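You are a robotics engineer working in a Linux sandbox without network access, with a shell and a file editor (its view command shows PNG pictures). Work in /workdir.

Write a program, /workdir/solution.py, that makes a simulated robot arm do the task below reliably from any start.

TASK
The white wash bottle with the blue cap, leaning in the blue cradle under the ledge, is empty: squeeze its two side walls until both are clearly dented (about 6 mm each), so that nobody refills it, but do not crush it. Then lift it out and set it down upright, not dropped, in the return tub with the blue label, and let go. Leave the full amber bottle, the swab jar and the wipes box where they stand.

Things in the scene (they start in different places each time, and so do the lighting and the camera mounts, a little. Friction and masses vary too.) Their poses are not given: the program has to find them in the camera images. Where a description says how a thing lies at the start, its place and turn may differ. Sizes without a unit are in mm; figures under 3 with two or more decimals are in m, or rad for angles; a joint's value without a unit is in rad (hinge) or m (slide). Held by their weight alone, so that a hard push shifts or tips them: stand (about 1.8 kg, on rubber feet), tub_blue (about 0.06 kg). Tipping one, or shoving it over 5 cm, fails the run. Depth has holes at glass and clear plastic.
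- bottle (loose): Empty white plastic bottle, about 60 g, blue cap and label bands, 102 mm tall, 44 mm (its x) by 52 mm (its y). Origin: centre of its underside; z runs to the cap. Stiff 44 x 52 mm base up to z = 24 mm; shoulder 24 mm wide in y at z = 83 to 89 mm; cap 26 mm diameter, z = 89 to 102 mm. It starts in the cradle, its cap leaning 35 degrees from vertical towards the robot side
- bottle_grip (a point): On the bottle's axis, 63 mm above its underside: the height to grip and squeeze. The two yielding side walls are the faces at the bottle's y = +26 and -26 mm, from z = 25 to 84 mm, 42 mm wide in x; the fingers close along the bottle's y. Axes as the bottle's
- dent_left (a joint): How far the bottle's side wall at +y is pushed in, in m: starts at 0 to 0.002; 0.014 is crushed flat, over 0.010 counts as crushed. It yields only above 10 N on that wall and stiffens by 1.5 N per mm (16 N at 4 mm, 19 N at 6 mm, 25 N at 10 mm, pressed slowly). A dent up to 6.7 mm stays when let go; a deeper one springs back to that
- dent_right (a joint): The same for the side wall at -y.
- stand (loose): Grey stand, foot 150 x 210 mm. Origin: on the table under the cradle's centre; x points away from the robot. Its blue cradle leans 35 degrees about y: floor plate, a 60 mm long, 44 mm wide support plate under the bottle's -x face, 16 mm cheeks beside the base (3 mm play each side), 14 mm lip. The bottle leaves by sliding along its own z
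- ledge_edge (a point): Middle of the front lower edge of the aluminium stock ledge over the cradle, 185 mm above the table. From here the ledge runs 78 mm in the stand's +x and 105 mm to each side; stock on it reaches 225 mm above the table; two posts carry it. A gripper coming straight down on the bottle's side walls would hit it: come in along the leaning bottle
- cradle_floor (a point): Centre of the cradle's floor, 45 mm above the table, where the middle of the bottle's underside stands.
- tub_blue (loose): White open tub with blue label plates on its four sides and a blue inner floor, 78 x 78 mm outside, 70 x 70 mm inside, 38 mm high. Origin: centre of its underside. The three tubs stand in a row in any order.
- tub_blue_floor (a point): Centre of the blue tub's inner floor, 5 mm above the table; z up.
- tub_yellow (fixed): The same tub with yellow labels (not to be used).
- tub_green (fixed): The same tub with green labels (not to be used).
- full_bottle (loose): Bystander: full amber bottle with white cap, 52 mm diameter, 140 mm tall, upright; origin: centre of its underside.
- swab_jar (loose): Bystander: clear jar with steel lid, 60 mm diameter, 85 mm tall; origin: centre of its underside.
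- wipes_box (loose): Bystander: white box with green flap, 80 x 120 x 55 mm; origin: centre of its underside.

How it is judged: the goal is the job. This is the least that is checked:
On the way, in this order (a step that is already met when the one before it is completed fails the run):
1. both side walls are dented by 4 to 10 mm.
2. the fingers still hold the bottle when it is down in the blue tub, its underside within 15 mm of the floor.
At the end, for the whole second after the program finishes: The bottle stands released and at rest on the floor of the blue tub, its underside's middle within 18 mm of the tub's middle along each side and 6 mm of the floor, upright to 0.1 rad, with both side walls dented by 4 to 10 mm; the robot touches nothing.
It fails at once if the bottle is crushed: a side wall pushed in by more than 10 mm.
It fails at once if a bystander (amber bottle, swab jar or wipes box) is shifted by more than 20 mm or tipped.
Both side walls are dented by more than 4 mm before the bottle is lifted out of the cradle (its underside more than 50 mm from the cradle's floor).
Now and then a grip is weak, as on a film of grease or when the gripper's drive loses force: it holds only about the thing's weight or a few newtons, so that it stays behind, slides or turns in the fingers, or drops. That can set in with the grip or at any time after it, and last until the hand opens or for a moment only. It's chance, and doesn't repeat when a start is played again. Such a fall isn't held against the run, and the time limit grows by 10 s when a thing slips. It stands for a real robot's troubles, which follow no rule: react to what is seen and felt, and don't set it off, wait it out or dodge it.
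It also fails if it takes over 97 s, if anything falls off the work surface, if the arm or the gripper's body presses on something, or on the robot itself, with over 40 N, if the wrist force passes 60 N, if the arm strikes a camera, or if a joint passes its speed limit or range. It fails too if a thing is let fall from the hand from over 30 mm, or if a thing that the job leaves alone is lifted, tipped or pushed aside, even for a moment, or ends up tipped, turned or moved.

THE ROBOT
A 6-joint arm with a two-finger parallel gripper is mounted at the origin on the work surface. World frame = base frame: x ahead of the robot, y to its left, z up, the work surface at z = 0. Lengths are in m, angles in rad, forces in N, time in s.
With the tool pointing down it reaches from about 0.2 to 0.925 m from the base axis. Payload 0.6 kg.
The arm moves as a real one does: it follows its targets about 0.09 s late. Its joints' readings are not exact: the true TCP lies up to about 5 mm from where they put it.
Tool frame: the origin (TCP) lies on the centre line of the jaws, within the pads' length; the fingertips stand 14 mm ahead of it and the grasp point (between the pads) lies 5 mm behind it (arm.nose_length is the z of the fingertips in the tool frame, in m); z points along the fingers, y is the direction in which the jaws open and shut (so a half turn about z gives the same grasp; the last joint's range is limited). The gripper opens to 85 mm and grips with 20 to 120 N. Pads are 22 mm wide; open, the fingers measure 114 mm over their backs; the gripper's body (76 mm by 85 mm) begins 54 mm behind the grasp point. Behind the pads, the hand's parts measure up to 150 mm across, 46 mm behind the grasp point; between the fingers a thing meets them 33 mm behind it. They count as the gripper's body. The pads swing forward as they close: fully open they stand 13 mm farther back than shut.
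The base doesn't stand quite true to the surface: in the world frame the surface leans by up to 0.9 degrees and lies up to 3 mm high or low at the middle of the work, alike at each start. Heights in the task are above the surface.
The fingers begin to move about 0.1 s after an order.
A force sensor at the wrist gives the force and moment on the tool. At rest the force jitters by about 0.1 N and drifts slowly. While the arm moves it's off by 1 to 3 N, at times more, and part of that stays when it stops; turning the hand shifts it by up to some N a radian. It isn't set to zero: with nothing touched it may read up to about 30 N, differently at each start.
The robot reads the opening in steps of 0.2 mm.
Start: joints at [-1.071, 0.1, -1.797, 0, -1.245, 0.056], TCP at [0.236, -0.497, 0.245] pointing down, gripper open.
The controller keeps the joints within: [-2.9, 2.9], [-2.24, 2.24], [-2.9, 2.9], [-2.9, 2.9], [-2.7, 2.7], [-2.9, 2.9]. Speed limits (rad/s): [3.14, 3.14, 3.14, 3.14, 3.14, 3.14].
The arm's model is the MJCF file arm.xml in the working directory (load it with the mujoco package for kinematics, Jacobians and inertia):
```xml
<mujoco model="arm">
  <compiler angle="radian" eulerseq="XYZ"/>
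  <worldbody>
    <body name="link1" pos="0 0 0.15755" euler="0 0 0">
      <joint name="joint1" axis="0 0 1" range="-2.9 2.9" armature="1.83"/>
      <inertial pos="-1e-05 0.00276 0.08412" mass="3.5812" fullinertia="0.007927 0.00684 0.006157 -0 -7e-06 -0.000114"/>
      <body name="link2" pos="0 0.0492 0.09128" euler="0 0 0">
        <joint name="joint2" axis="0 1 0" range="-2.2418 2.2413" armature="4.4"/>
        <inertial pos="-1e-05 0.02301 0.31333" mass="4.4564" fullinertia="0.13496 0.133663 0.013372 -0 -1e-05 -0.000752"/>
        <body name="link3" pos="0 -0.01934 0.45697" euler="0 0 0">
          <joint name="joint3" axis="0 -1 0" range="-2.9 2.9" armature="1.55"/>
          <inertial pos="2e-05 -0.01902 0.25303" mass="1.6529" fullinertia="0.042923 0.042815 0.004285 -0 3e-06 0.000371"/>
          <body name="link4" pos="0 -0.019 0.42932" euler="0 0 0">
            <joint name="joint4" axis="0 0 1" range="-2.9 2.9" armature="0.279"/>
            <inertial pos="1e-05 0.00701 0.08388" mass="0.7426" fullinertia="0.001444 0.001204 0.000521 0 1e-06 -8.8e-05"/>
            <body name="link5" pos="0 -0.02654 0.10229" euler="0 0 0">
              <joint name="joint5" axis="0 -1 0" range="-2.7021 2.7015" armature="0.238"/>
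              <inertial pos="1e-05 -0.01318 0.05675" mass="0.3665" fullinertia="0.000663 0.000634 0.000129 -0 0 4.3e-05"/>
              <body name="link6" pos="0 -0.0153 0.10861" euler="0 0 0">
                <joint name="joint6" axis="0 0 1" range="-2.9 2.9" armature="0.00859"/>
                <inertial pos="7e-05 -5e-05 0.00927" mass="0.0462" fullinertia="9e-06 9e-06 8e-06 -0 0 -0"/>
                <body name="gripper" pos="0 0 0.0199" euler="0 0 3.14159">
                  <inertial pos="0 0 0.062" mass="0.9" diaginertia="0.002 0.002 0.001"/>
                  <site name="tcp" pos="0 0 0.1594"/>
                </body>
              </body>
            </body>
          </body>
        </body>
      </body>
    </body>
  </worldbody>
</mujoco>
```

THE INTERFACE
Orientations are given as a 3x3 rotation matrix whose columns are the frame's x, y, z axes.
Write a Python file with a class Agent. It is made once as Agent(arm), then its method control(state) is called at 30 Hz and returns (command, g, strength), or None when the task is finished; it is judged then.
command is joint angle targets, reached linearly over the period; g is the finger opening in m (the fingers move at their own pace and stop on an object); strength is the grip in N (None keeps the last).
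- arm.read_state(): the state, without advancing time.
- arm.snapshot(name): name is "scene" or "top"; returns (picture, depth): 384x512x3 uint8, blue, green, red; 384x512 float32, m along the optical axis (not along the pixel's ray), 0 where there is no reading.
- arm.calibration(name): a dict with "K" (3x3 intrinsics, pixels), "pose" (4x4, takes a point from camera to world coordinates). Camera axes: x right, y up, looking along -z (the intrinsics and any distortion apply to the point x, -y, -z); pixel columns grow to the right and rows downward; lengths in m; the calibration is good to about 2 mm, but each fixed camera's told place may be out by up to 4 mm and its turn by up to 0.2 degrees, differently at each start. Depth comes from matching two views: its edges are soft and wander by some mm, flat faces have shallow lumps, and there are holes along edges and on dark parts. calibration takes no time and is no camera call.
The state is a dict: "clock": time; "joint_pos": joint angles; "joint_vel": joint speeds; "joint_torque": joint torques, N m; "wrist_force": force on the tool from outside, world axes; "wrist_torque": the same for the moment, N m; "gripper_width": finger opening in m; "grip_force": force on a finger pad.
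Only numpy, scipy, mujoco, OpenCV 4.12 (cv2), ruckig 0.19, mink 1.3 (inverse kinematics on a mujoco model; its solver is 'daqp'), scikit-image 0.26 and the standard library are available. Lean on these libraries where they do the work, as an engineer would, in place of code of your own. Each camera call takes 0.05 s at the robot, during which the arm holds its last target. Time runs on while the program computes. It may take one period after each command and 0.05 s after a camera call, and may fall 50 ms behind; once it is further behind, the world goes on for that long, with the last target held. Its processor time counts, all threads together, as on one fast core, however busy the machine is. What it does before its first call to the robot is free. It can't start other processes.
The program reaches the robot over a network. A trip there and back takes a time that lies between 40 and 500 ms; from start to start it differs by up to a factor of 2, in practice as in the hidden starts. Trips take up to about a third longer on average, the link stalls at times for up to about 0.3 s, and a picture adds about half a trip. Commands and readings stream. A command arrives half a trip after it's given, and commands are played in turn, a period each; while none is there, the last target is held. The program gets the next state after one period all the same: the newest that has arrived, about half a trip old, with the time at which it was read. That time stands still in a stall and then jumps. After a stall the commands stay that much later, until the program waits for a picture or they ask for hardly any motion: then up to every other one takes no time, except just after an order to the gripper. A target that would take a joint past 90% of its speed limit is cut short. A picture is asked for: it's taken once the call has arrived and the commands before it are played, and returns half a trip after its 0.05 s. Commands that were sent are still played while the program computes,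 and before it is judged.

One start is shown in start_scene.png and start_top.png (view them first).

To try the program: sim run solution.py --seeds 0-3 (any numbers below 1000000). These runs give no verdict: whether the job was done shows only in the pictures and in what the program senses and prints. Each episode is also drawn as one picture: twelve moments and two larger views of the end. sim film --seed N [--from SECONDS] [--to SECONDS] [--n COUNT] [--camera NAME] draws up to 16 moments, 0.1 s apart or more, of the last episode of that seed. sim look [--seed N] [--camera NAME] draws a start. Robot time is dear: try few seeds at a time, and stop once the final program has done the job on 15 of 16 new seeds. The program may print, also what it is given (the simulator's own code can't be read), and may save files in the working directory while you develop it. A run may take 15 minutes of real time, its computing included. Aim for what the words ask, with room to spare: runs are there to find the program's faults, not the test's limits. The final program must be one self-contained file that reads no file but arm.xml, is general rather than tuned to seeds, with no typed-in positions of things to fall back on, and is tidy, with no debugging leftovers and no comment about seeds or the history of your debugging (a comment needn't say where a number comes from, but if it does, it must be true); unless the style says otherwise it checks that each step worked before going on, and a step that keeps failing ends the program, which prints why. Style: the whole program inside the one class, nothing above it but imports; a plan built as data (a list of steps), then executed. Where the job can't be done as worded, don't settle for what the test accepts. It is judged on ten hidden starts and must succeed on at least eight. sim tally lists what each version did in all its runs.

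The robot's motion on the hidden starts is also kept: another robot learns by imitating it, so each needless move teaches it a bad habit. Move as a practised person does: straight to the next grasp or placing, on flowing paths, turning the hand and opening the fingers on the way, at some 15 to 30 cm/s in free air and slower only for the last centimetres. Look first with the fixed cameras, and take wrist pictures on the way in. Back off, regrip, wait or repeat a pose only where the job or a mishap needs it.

View /workdir/start_scene.png

View /workdir/start_top.png

```bash
cd /workdir; ls -la; cat arm.xml; sim --help; sim run --help; sim look --help; sim film --help; nproc; python -V
```

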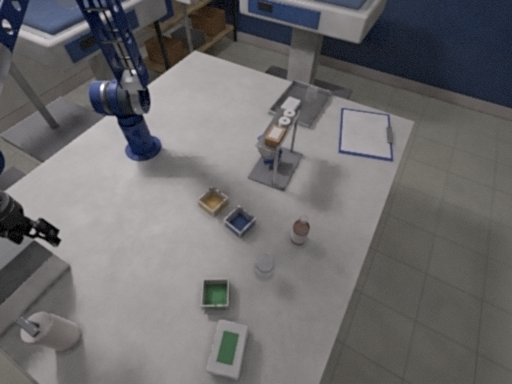

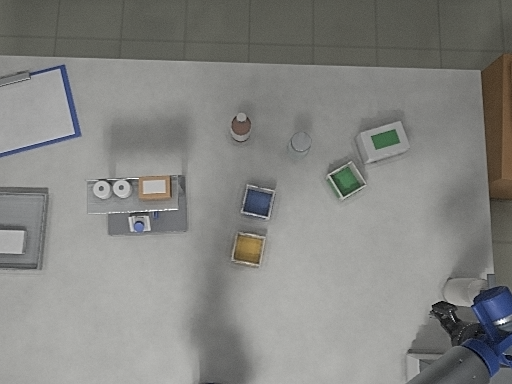

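```text
total 512
drwxr-xr-x  3 agent agent   4096 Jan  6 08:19 .
drwxr-xr-x 23 root  root    4096 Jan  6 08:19 ..
-rw-r--r--  1 agent agent   2065 Jan  1  1970 arm.xml
drwxr-xr-x  2 agent agent   4096 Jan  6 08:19 pics
-rw-r--r--  1 agent agent 251733 Jan  1  1970 start_scene.png
-rw-r--r--  1 agent agent 251508 Jan  1  1970 start_top.png
<mujoco model="arm">
  <compiler angle="radian" eulerseq="XYZ"/>
  <worldbody>
    <body name="link1" pos="0 0 0.15755" euler="0 0 0">
      <joint name="joint1" axis="0 0 1" range="-2.9 2.9" armature="1.83"/>
      <inertial pos="-1e-05 0.00276 0.08412" mass="3.5812" fullinertia="0.007927 0.00684 0.006157 -0 -7e-06 -0.000114"/>
      <body name="link2" pos="0 0.0492 0.09128" euler="0 0 0">
        <joint name="joint2" axis="0 1 0" range="-2.2418 2.2413" armature="4.4"/>
        <inertial pos="-1e-05 0.02301 0.31333" mass="4.4564" fullinertia="0.13496 0.133663 0.013372 -0 -1e-05 -0.000752"/>
        <body name="link3" pos="0 -0.01934 0.45697" euler="0 0 0">
          <joint name="joint3" axis="0 -1 0" range="-2.9 2.9" armature="1.55"/>
          <inertial pos="2e-05 -0.01902 0.25303" mass="1.6529" fullinertia="0.042923 0.042815 0.004285 -0 3e-06 0.000371"/>
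          <body name="link4" pos="0 -0.019 0.42932" euler="0 0 0">
            <joint name="joint4" axis="0 0 1" range="-2.9 2.9" armature="0.279"/>
            <inertial pos="1e-05 0.00701 0.08388" mass="0.7426" fullinertia="0.001444 0.001204 0.000521 0 1e-06 -8.8e-05"/>
            <body name="link5" pos="0 -0.02654 0.10229" euler="0 0 0">
              <joint name="joint5" axis="0 -1 0" range="-2.7021 2.7015" armature="0.238"/>
              <inertial pos="1e-05 -0.01318 0.05675" mass="0.3665" fullinertia="0.000663 0.000634 0.000129 -0 0 4.3e-05"/>
              <body name="link6" pos="0 -0.0153 0.10861" euler="0 0 0">
                <joint name="joint6" axis="0 0 1" range="-2.9 2.9" armature="0.00859"/>
                <inertial pos="7e-05 -5e-05 0.00927" mass="0.0462" fullinertia="9e-06 9e-06 8e-06 -0 0 -0"/>
                <body name="gripper" pos="0 0 0.0199" euler="0 0 3.14159">
                  <inertial pos="0 0 0.062" mass="0.9" diaginertia="0.002 0.002 0.001"/>
                  <site name="tcp" pos="0 0 0.1594"/>
                </body>
              </body>
            </body>
          </body>
        </body>
      </body>
    </body>
  </worldbody>
</mujoco>usage: sim [-h] {run,look,film,tally} ...

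positional arguments:
  {run,look,film,tally}

options:
  -h, --help            show this help message and exit
usage: sim run [-h] [--seeds SEEDS] [--film] program

positional arguments:
  program

options:
  -h, --help     show this help message and exit
  --seeds SEEDS
  --film
usage: sim look [-h] [--seed SEED] [--camera CAMERA]

options:
  -h, --help       show this help message and exit
  --seed SEED
  --camera CAMERA
usage: sim film [-h] [--seed SEED] [--from START] [--to STOP] [--n N]
                [--camera CAMERA]

options:
  -h, --help       show this help message and exit
  --seed SEED
  --from START
  --to STOP
  --n N
  --camera CAMERA
4
Python 3.13.15
```

```bash
cd /workdir; mkdir -p data; cat > cap.py <<'E'
import numpy as np, pickle, time, os
class Agent:
    def __init__(s, arm):
        s.arm=arm
    def control(s, st):
        a=s.arm
        d={'state':st}
        for n in ('scene','top'):
            d[n]=[a.snapshot(n) for i in range(2)]
            d[n+'_cal']=a.calibration(n)
        k=len(os.listdir('data'))
        pickle.dump(d,open(f'data/{k}.pkl','wb'))
        print(k,st,a.read_state()['clock'],d['top_cal'],d['scene_cal'],[x for x in dir(a) if x[0]!='_'],a.nose_length)
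        return None
E
sim run cap.py --seeds 0-7; ls data pics; sim tally
```

```text
seed 0: ran (4.14 s)
  peaks (forces smoothed over 0.04 s; joint_speed as a share of its limit): {'wrist_N': 0.02, 'joint_speed': 0.0}
  printed:
    3 {'clock': 0.0, 'joint_pos': array([-1.07061043e+00,  9.98124742e-02, -1.79842626e+00,  5.75888593e-05,
           -1.24474827e+00,  5.63966331e-02]), 'joint_vel': array([ 0.00089192, -0.00073871, -0.00189448, -0.00074057, -0.0019184 ,
           -0.00013183]), 'joint_torque': array([ 1.85795169e-01, -1.91372314e+01,  1.39765178e+01, -4.43181585e-01,
            1.19263235e-02,  5.39886913e-03]), 'wrist_force': array([ 2.45113976,  4.55249912, -7.61531909]), 'wrist_torque': array([ 0.14250049, -0.01265647,  0.03925271]), 'grip_force': 0.0, 'gripper_width': 0.08547} 2.625 {'K': array([[472.58173098,   0.        , 240.20681307],
           [  0.        , 472.58173098, 196.37373738],
           [  0.        ,   0.        ,   1.        ]]), 'pose': array([[ 0.01233848,  0.98465259, -0.17408917,  0.34611228],
           [-0.99991623,  0.0128309 ,  0.00170329, -0.05565338],
           [ 0.00391087,  0.17405357,  0.98472842,  1.26333663],
           [ 0.        ,  0.        ,  0.        ,  1.        ]])} {'K': array([[279.63733617,   0.        , 252.39853354],
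           [  0.        , 279.63733617, 192.40381933],
           [  0.        ,   0.        ,   1.        ]]), 'pose': array([[ 0.84858962, -0.4245441 ,  0.31568649,  0.82812501],
           [ 0.5290005 ,  0.68919279, -0.49514822, -0.51185867],
           [-0.0073566 ,  0.58717596,  0.80942589,  0.85369106],
           [ 0.        ,  0.        ,  0.        ,  1.        ]])} ['IKError', 'calibration', 'nose_length', 'read_state', 'snapshot'] 0.014
seed 1: ran (2.93 s)
  peaks (forces smoothed over 0.04 s; joint_speed as a share of its limit): {'wrist_N': 0.02, 'joint_speed': 0.0}
  printed:
    0 {'clock': 0.0, 'joint_pos': array([-1.07060878e+00,  9.98139821e-02, -1.79842856e+00,  5.59510149e-05,
           -1.24474781e+00,  5.64009854e-02]), 'joint_vel': array([-3.15690820e-04,  1.12571319e-04, -1.63691278e-03, -8.64472173e-05,
            1.44201507e-03,  1.39189672e-03]), 'joint_torque': array([ 1.88738141e-01, -1.91550276e+01,  1.39832347e+01, -4.41166152e-01,
            2.69230564e-02,  1.26083469e-02]), 'wrist_force': array([ 0.63412764, -4.45310383, -1.96676385]), 'wrist_torque': array([0.01842333, 0.007903  , 0.00212908]), 'grip_force': 0.0, 'gripper_width': 0.08547} 1.5083 {'K': array([[472.58173098,   0.        , 240.20681307],
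           [  0.        , 472.58173098, 196.37373738],
           [  0.        ,   0.        ,   1.        ]]), 'pose': array([[ 0.01433251,  0.98365888, -0.17947083,  0.34777284],
           [-0.99940691,  0.01971348,  0.0282348 , -0.03578415],
           [ 0.03131141,  0.17895972,  0.98335803,  1.24673195],
           [ 0.        ,  0.        ,  0.        ,  1.        ]])} {'K': array([[279.63733617,   0.        , 252.39853354],
           [  0.        , 279.63733617, 192.40381933],
           [  0.        ,   0.        ,   1.        ]]), 'pose': array([[ 0.88038321, -0.38478316,  0.27724957,  0.81143571],
           [ 0.47379085,  0.7396484 , -0.47795656, -0.49168727],
           [-0.02115757,  0.55214324,  0.83348077,  0.85615547],
           [ 0.        ,  0.        ,  0.        ,  1.        ]])} ['IKError', 'calibration', 'nose_length', 'read_state', 'snapshot'] 0.014
seed 2: ran (3.25 s)
  peaks (forces smoothed over 0.04 s; joint_speed as a share of its limit): {'wrist_N': 0.02, 'joint_speed': 0.0}
  printed:
    1 {'clock': 0.0, 'joint_pos': array([-1.07060657e+00,  9.98140385e-02, -1.79842750e+00,  5.74354185e-05,
           -1.24474960e+00,  5.64023055e-02]), 'joint_vel': array([-0.00053346, -0.00097774,  0.00096483,  0.0006163 ,  0.00059585,
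           -0.0014159 ]), 'joint_torque': array([ 1.85843922e-01, -1.91669903e+01,  1.39759874e+01, -4.43452132e-01,
            1.31577564e-02, -9.80546097e-03]), 'wrist_force': array([-0.18468325, -1.60394314, -6.56535293]), 'wrist_torque': array([ 0.04747334, -0.09453993,  0.02306343]), 'grip_force': 0.0, 'gripper_width': 0.08547} 1.7917 {'K': array([[472.58173098,   0.        , 240.20681307],
           [  0.        , 472.58173098, 196.37373738],
           [  0.        ,   0.        ,   1.        ]]), 'pose': array([[ 0.00232064,  0.98489468, -0.17313893,  0.34382887],
           [-0.99962855, -0.00241678, -0.02714614, -0.06348925],
           [-0.02715453,  0.17313762,  0.98452323,  1.2458712 ],
           [ 0.        ,  0.        ,  0.        ,  1.        ]])} {'K': array([[279.63733617,   0.        , 252.39853354],
           [  0.        , 279.63733617, 192.40381933],
           [  0.        ,   0.        ,   1.        ]]), 'pose': array([[ 0.87521473, -0.39242578,  0.28284479,  0.80125169],
           [ 0.48372887,  0.71285004, -0.50779051, -0.4872427 ],
           [-0.00235583,  0.58124593,  0.81372454,  0.85040279],
           [ 0.        ,  0.        ,  0.        ,  1.        ]])} ['IKError', 'calibration', 'nose_length', 'read_state', 'snapshot'] 0.014
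seed 3: ran (3.1 s)
  peaks (forces smoothed over 0.04 s; joint_speed as a share of its limit): {'wrist_N': 0.02, 'joint_speed': 0.0}
  printed:
    2 {'clock': 0.0, 'joint_pos': array([-1.07060816e+00,  9.98137424e-02, -1.79842914e+00,  5.72484272e-05,
           -1.24474559e+00,  5.64001184e-02]), 'joint_vel': array([-8.21051997e-04,  6.77258875e-04,  4.54338072e-05,  9.63925165e-04,
           -8.07276356e-04, -1.00580878e-03]), 'joint_torque': array([ 1.74485246e-01, -1.91870890e+01,  1.39729300e+01, -4.28226536e-01,
            1.95618792e-02, -1.97583031e-03]), 'wrist_force': array([2.18318254, 0.07028959, 0.35831889]), 'wrist_torque': array([-0.00905861, -0.02752067,  0.02301713]), 'grip_force': 0.0, 'gripper_width': 0.08547} 1.6667 {'K': array([[472.58173098,   0.        , 240.20681307],
           [  0.        , 472.58173098, 196.37373738],
           [  0.        ,   0.        ,   1.        ]]), 'pose': array([[ 0.01468524,  0.99094955, -0.13342915,  0.37331242],
           [-0.99988964,  0.01425382, -0.00418802, -0.0670252 ],
           [-0.00224824,  0.13347593,  0.99104951,  1.27890897],
           [ 0.        ,  0.        ,  0.        ,  1.        ]])} {'K': array([[279.63733617,   0.        , 252.39853354],
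           [  0.        , 279.63733617, 192.40381933],
           [  0.        ,   0.        ,   1.        ]]), 'pose': array([[ 0.8610996 , -0.40988022,  0.30084164,  0.81761287],
           [ 0.50828663,  0.70833508, -0.48980211, -0.48790307],
           [-0.01233649,  0.57468218,  0.81828369,  0.85077095],
           [ 0.        ,  0.        ,  0.        ,  1.        ]])} ['IKError', 'calibration', 'nose_length', 'read_state', 'snapshot'] 0.014
seed 4: ran (3.24 s)
  peaks (forces smoothed over 0.04 s; joint_speed as a share of its limit): {'wrist_N': 0.02, 'joint_speed': 0.0}
  printed:
    5 {'clock': 0.0, 'joint_pos': array([-1.07060840e+00,  9.98140514e-02, -1.79842796e+00,  5.85677927e-05,
           -1.24474746e+00,  5.64000062e-02]), 'joint_vel': array([-0.00017219,  0.00021826, -0.00064239, -0.00079326, -0.0012683 ,
            0.00028356]), 'joint_torque': array([ 1.83477147e-01, -1.91775202e+01,  1.39728692e+01, -4.38070293e-01,
            1.02082602e-03, -7.45612434e-03]), 'wrist_force': array([-5.52311867, -0.53386929, -1.62931645]), 'wrist_torque': array([-0.02403391,  0.14886497,  0.0471932 ]), 'grip_force': 0.0, 'gripper_width': 0.08547} 1.8 {'K': array([[472.58173098,   0.        , 240.20681307],
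           [  0.        , 472.58173098, 196.37373738],
           [  0.        ,   0.        ,   1.        ]]), 'pose': array([[-0.02567403,  0.98439352, -0.17409837,  0.36430876],
           [-0.99966947, -0.02551563,  0.00314839, -0.06459231],
           [-0.00134297,  0.17412166,  0.98472323,  1.27131051],
           [ 0.        ,  0.        ,  0.        ,  1.        ]])} {'K': array([[279.63733617,   0.        , 252.39853354],
           [  0.        , 279.63733617, 192.40381933],
           [  0.        ,   0.        ,   1.        ]]), 'pose': array([[ 8.11179573e-01, -4.63430788e-01,  3.56678574e-01,
             8.41247772e-01],
           [ 5.84796418e-01,  6.43791758e-01, -4.93503112e-01,
            -4.96670955e-01],
           [-9.22190479e-04,  6.08903997e-01,  7.93243388e-01,
             8.43127326e-01],
           [ 0.00000000e+00,  0.00000000e+00,  0.00000000e+00,
             1.00000000e+00]])} ['IKError', 'calibration', 'nose_length', 'read_state', 'snapshot'] 0.014
seed 5: ran (2.98 s)
  peaks (forces smoothed over 0.04 s; joint_speed as a share of its limit): {'wrist_N': 0.02, 'joint_speed': 0.0}
  printed:
    4 {'clock': 0.0, 'joint_pos': array([-1.07060804e+00,  9.98123067e-02, -1.79842839e+00,  5.47391776e-05,
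           -1.24474715e+00,  5.63979387e-02]), 'joint_vel': array([ 4.93189729e-04,  1.64774638e-03, -9.97050011e-04, -1.57240778e-03,
            7.59200344e-05, -1.59291094e-04]), 'joint_torque': array([ 1.84819539e-01, -1.92023934e+01,  1.39592761e+01, -4.31815192e-01,
           -2.62162521e-03,  6.28862181e-03]), 'wrist_force': array([ 0.97578779, -5.33064504, -1.06615875]), 'wrist_torque': array([-0.37583114, -0.04263767, -0.14062895]), 'grip_force': 0.0, 'gripper_width': 0.08547} 1.5583 {'K': array([[472.58173098,   0.        , 240.20681307],
           [  0.        , 472.58173098, 196.37373738],
           [  0.        ,   0.        ,   1.        ]]), 'pose': array([[-0.0054513 ,  0.98635628, -0.16453444,  0.35090474],
           [-0.99994589, -0.00391893,  0.00963655, -0.05597943],
           [ 0.00886027,  0.16457807,  0.98632426,  1.27852049],
           [ 0.        ,  0.        ,  0.        ,  1.        ]])} {'K': array([[279.63733617,   0.        , 252.39853354],
           [  0.        , 279.63733617, 192.40381933],
           [  0.        ,   0.        ,   1.        ]]), 'pose': array([[ 0.85051979, -0.42109038,  0.3151174 ,  0.83931597],
           [ 0.52580643,  0.69443758, -0.49120673, -0.49194332],
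           [-0.01198693,  0.5834718 ,  0.81204493,  0.85092246],
           [ 0.        ,  0.        ,  0.        ,  1.        ]])} ['IKError', 'calibration', 'nose_length', 'read_state', 'snapshot'] 0.014
seed 6: ran (3.33 s)
  peaks (forces smoothed over 0.04 s; joint_speed as a share of its limit): {'wrist_N': 0.02, 'joint_speed': 0.0}
  printed:
    6 {'clock': 0.0, 'joint_pos': array([-1.07061058e+00,  9.98120364e-02, -1.79842845e+00,  5.65425237e-05,
           -1.24475014e+00,  5.64020215e-02]), 'joint_vel': array([-9.25381525e-04,  1.31034673e-03, -1.70262116e-05, -9.31148904e-04,
           -1.02175230e-03,  4.13846418e-04]), 'joint_torque': array([ 1.79257082e-01, -1.91789525e+01,  1.39750895e+01, -4.25352333e-01,
            2.61459339e-02,  6.03887953e-03]), 'wrist_force': array([-2.31091493,  6.10857256,  0.66688358]), 'wrist_torque': array([ 0.18602079,  0.08412433, -0.19054993]), 'grip_force': 0.0, 'gripper_width': 0.08547} 1.875 {'K': array([[472.58173098,   0.        , 240.20681307],
           [  0.        , 472.58173098, 196.37373738],
           [  0.        ,   0.        ,   1.        ]]), 'pose': array([[-0.02330902,  0.98094131, -0.19290112,  0.34323823],
           [-0.99969321, -0.02125336,  0.01271935, -0.05168762],
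           [ 0.00837714,  0.19313841,  0.98113576,  1.24387277],
           [ 0.        ,  0.        ,  0.        ,  1.        ]])} {'K': array([[279.63733617,   0.        , 252.39853354],
           [  0.        , 279.63733617, 192.40381933],
           [  0.        ,   0.        ,   1.        ]]), 'pose': array([[ 8.24534144e-01, -4.61735041e-01,  3.27023237e-01,
             8.29763880e-01],
           [ 5.65811544e-01,  6.73746101e-01, -4.75314095e-01,
            -4.85566489e-01],
           [-8.61457642e-04,  5.76946223e-01,  8.16781681e-01,
             8.58838112e-01],
           [ 0.00000000e+00,  0.00000000e+00,  0.00000000e+00,
             1.00000000e+00]])} ['IKError', 'calibration', 'nose_length', 'read_state', 'snapshot'] 0.014
seed 7: ran (3.32 s)
  peaks (forces smoothed over 0.04 s; joint_speed as a share of its limit): {'wrist_N': 0.02, 'joint_speed': 0.0}
  printed:
    7 {'clock': 0.0, 'joint_pos': array([-1.07060997e+00,  9.98141075e-02, -1.79842880e+00,  5.41072925e-05,
           -1.24474745e+00,  5.63984716e-02]), 'joint_vel': array([-6.77701050e-04, -1.29301628e-04, -5.34079017e-05,  1.43501844e-04,
            9.85729078e-04, -1.14126755e-03]), 'joint_torque': array([ 1.83124755e-01, -1.91636515e+01,  1.39640896e+01, -4.12409771e-01,
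            2.75893144e-03, -1.89030070e-02]), 'wrist_force': array([ 1.2937305 , -4.28070466,  0.45514452]), 'wrist_torque': array([-0.09251173, -0.03819975, -0.05289361]), 'grip_force': 0.0, 'gripper_width': 0.08547} 1.8667 {'K': array([[472.58173098,   0.        , 240.20681307],
           [  0.        , 472.58173098, 196.37373738],
           [  0.        ,   0.        ,   1.        ]]), 'pose': array([[ 0.02836492,  0.98135681, -0.19009008,  0.33322208],
           [-0.99956121,  0.02622282, -0.01377519, -0.05549783],
           [-0.00853368,  0.1903974 ,  0.98167001,  1.2549021 ],
           [ 0.        ,  0.        ,  0.        ,  1.        ]])} {'K': array([[279.63733617,   0.        , 252.39853354],
           [  0.        , 279.63733617, 192.40381933],
           [  0.        ,   0.        ,   1.        ]]), 'pose': array([[ 0.89010205, -0.35618606,  0.28434105,  0.80357743],
           [ 0.45486501,  0.73337073, -0.50523777, -0.50713248],
           [-0.02856875,  0.57904997,  0.81479136,  0.83038679],
           [ 0.        ,  0.        ,  0.        ,  1.        ]])} ['IKError', 'calibration', 'nose_length', 'read_state', 'snapshot'] 0.014
8 run
data:
0.pkl
1.pkl
2.pkl
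3.pkl
4.pkl
5.pkl
6.pkl
7.pkl

pics:
version 1, cap.py: 8 runs, on seeds 0-7; peak wrist force 0 N, highest fall 0 mm, largest shift of a thing to be left alone 0 mm
The program as it stands hasn't run.
```

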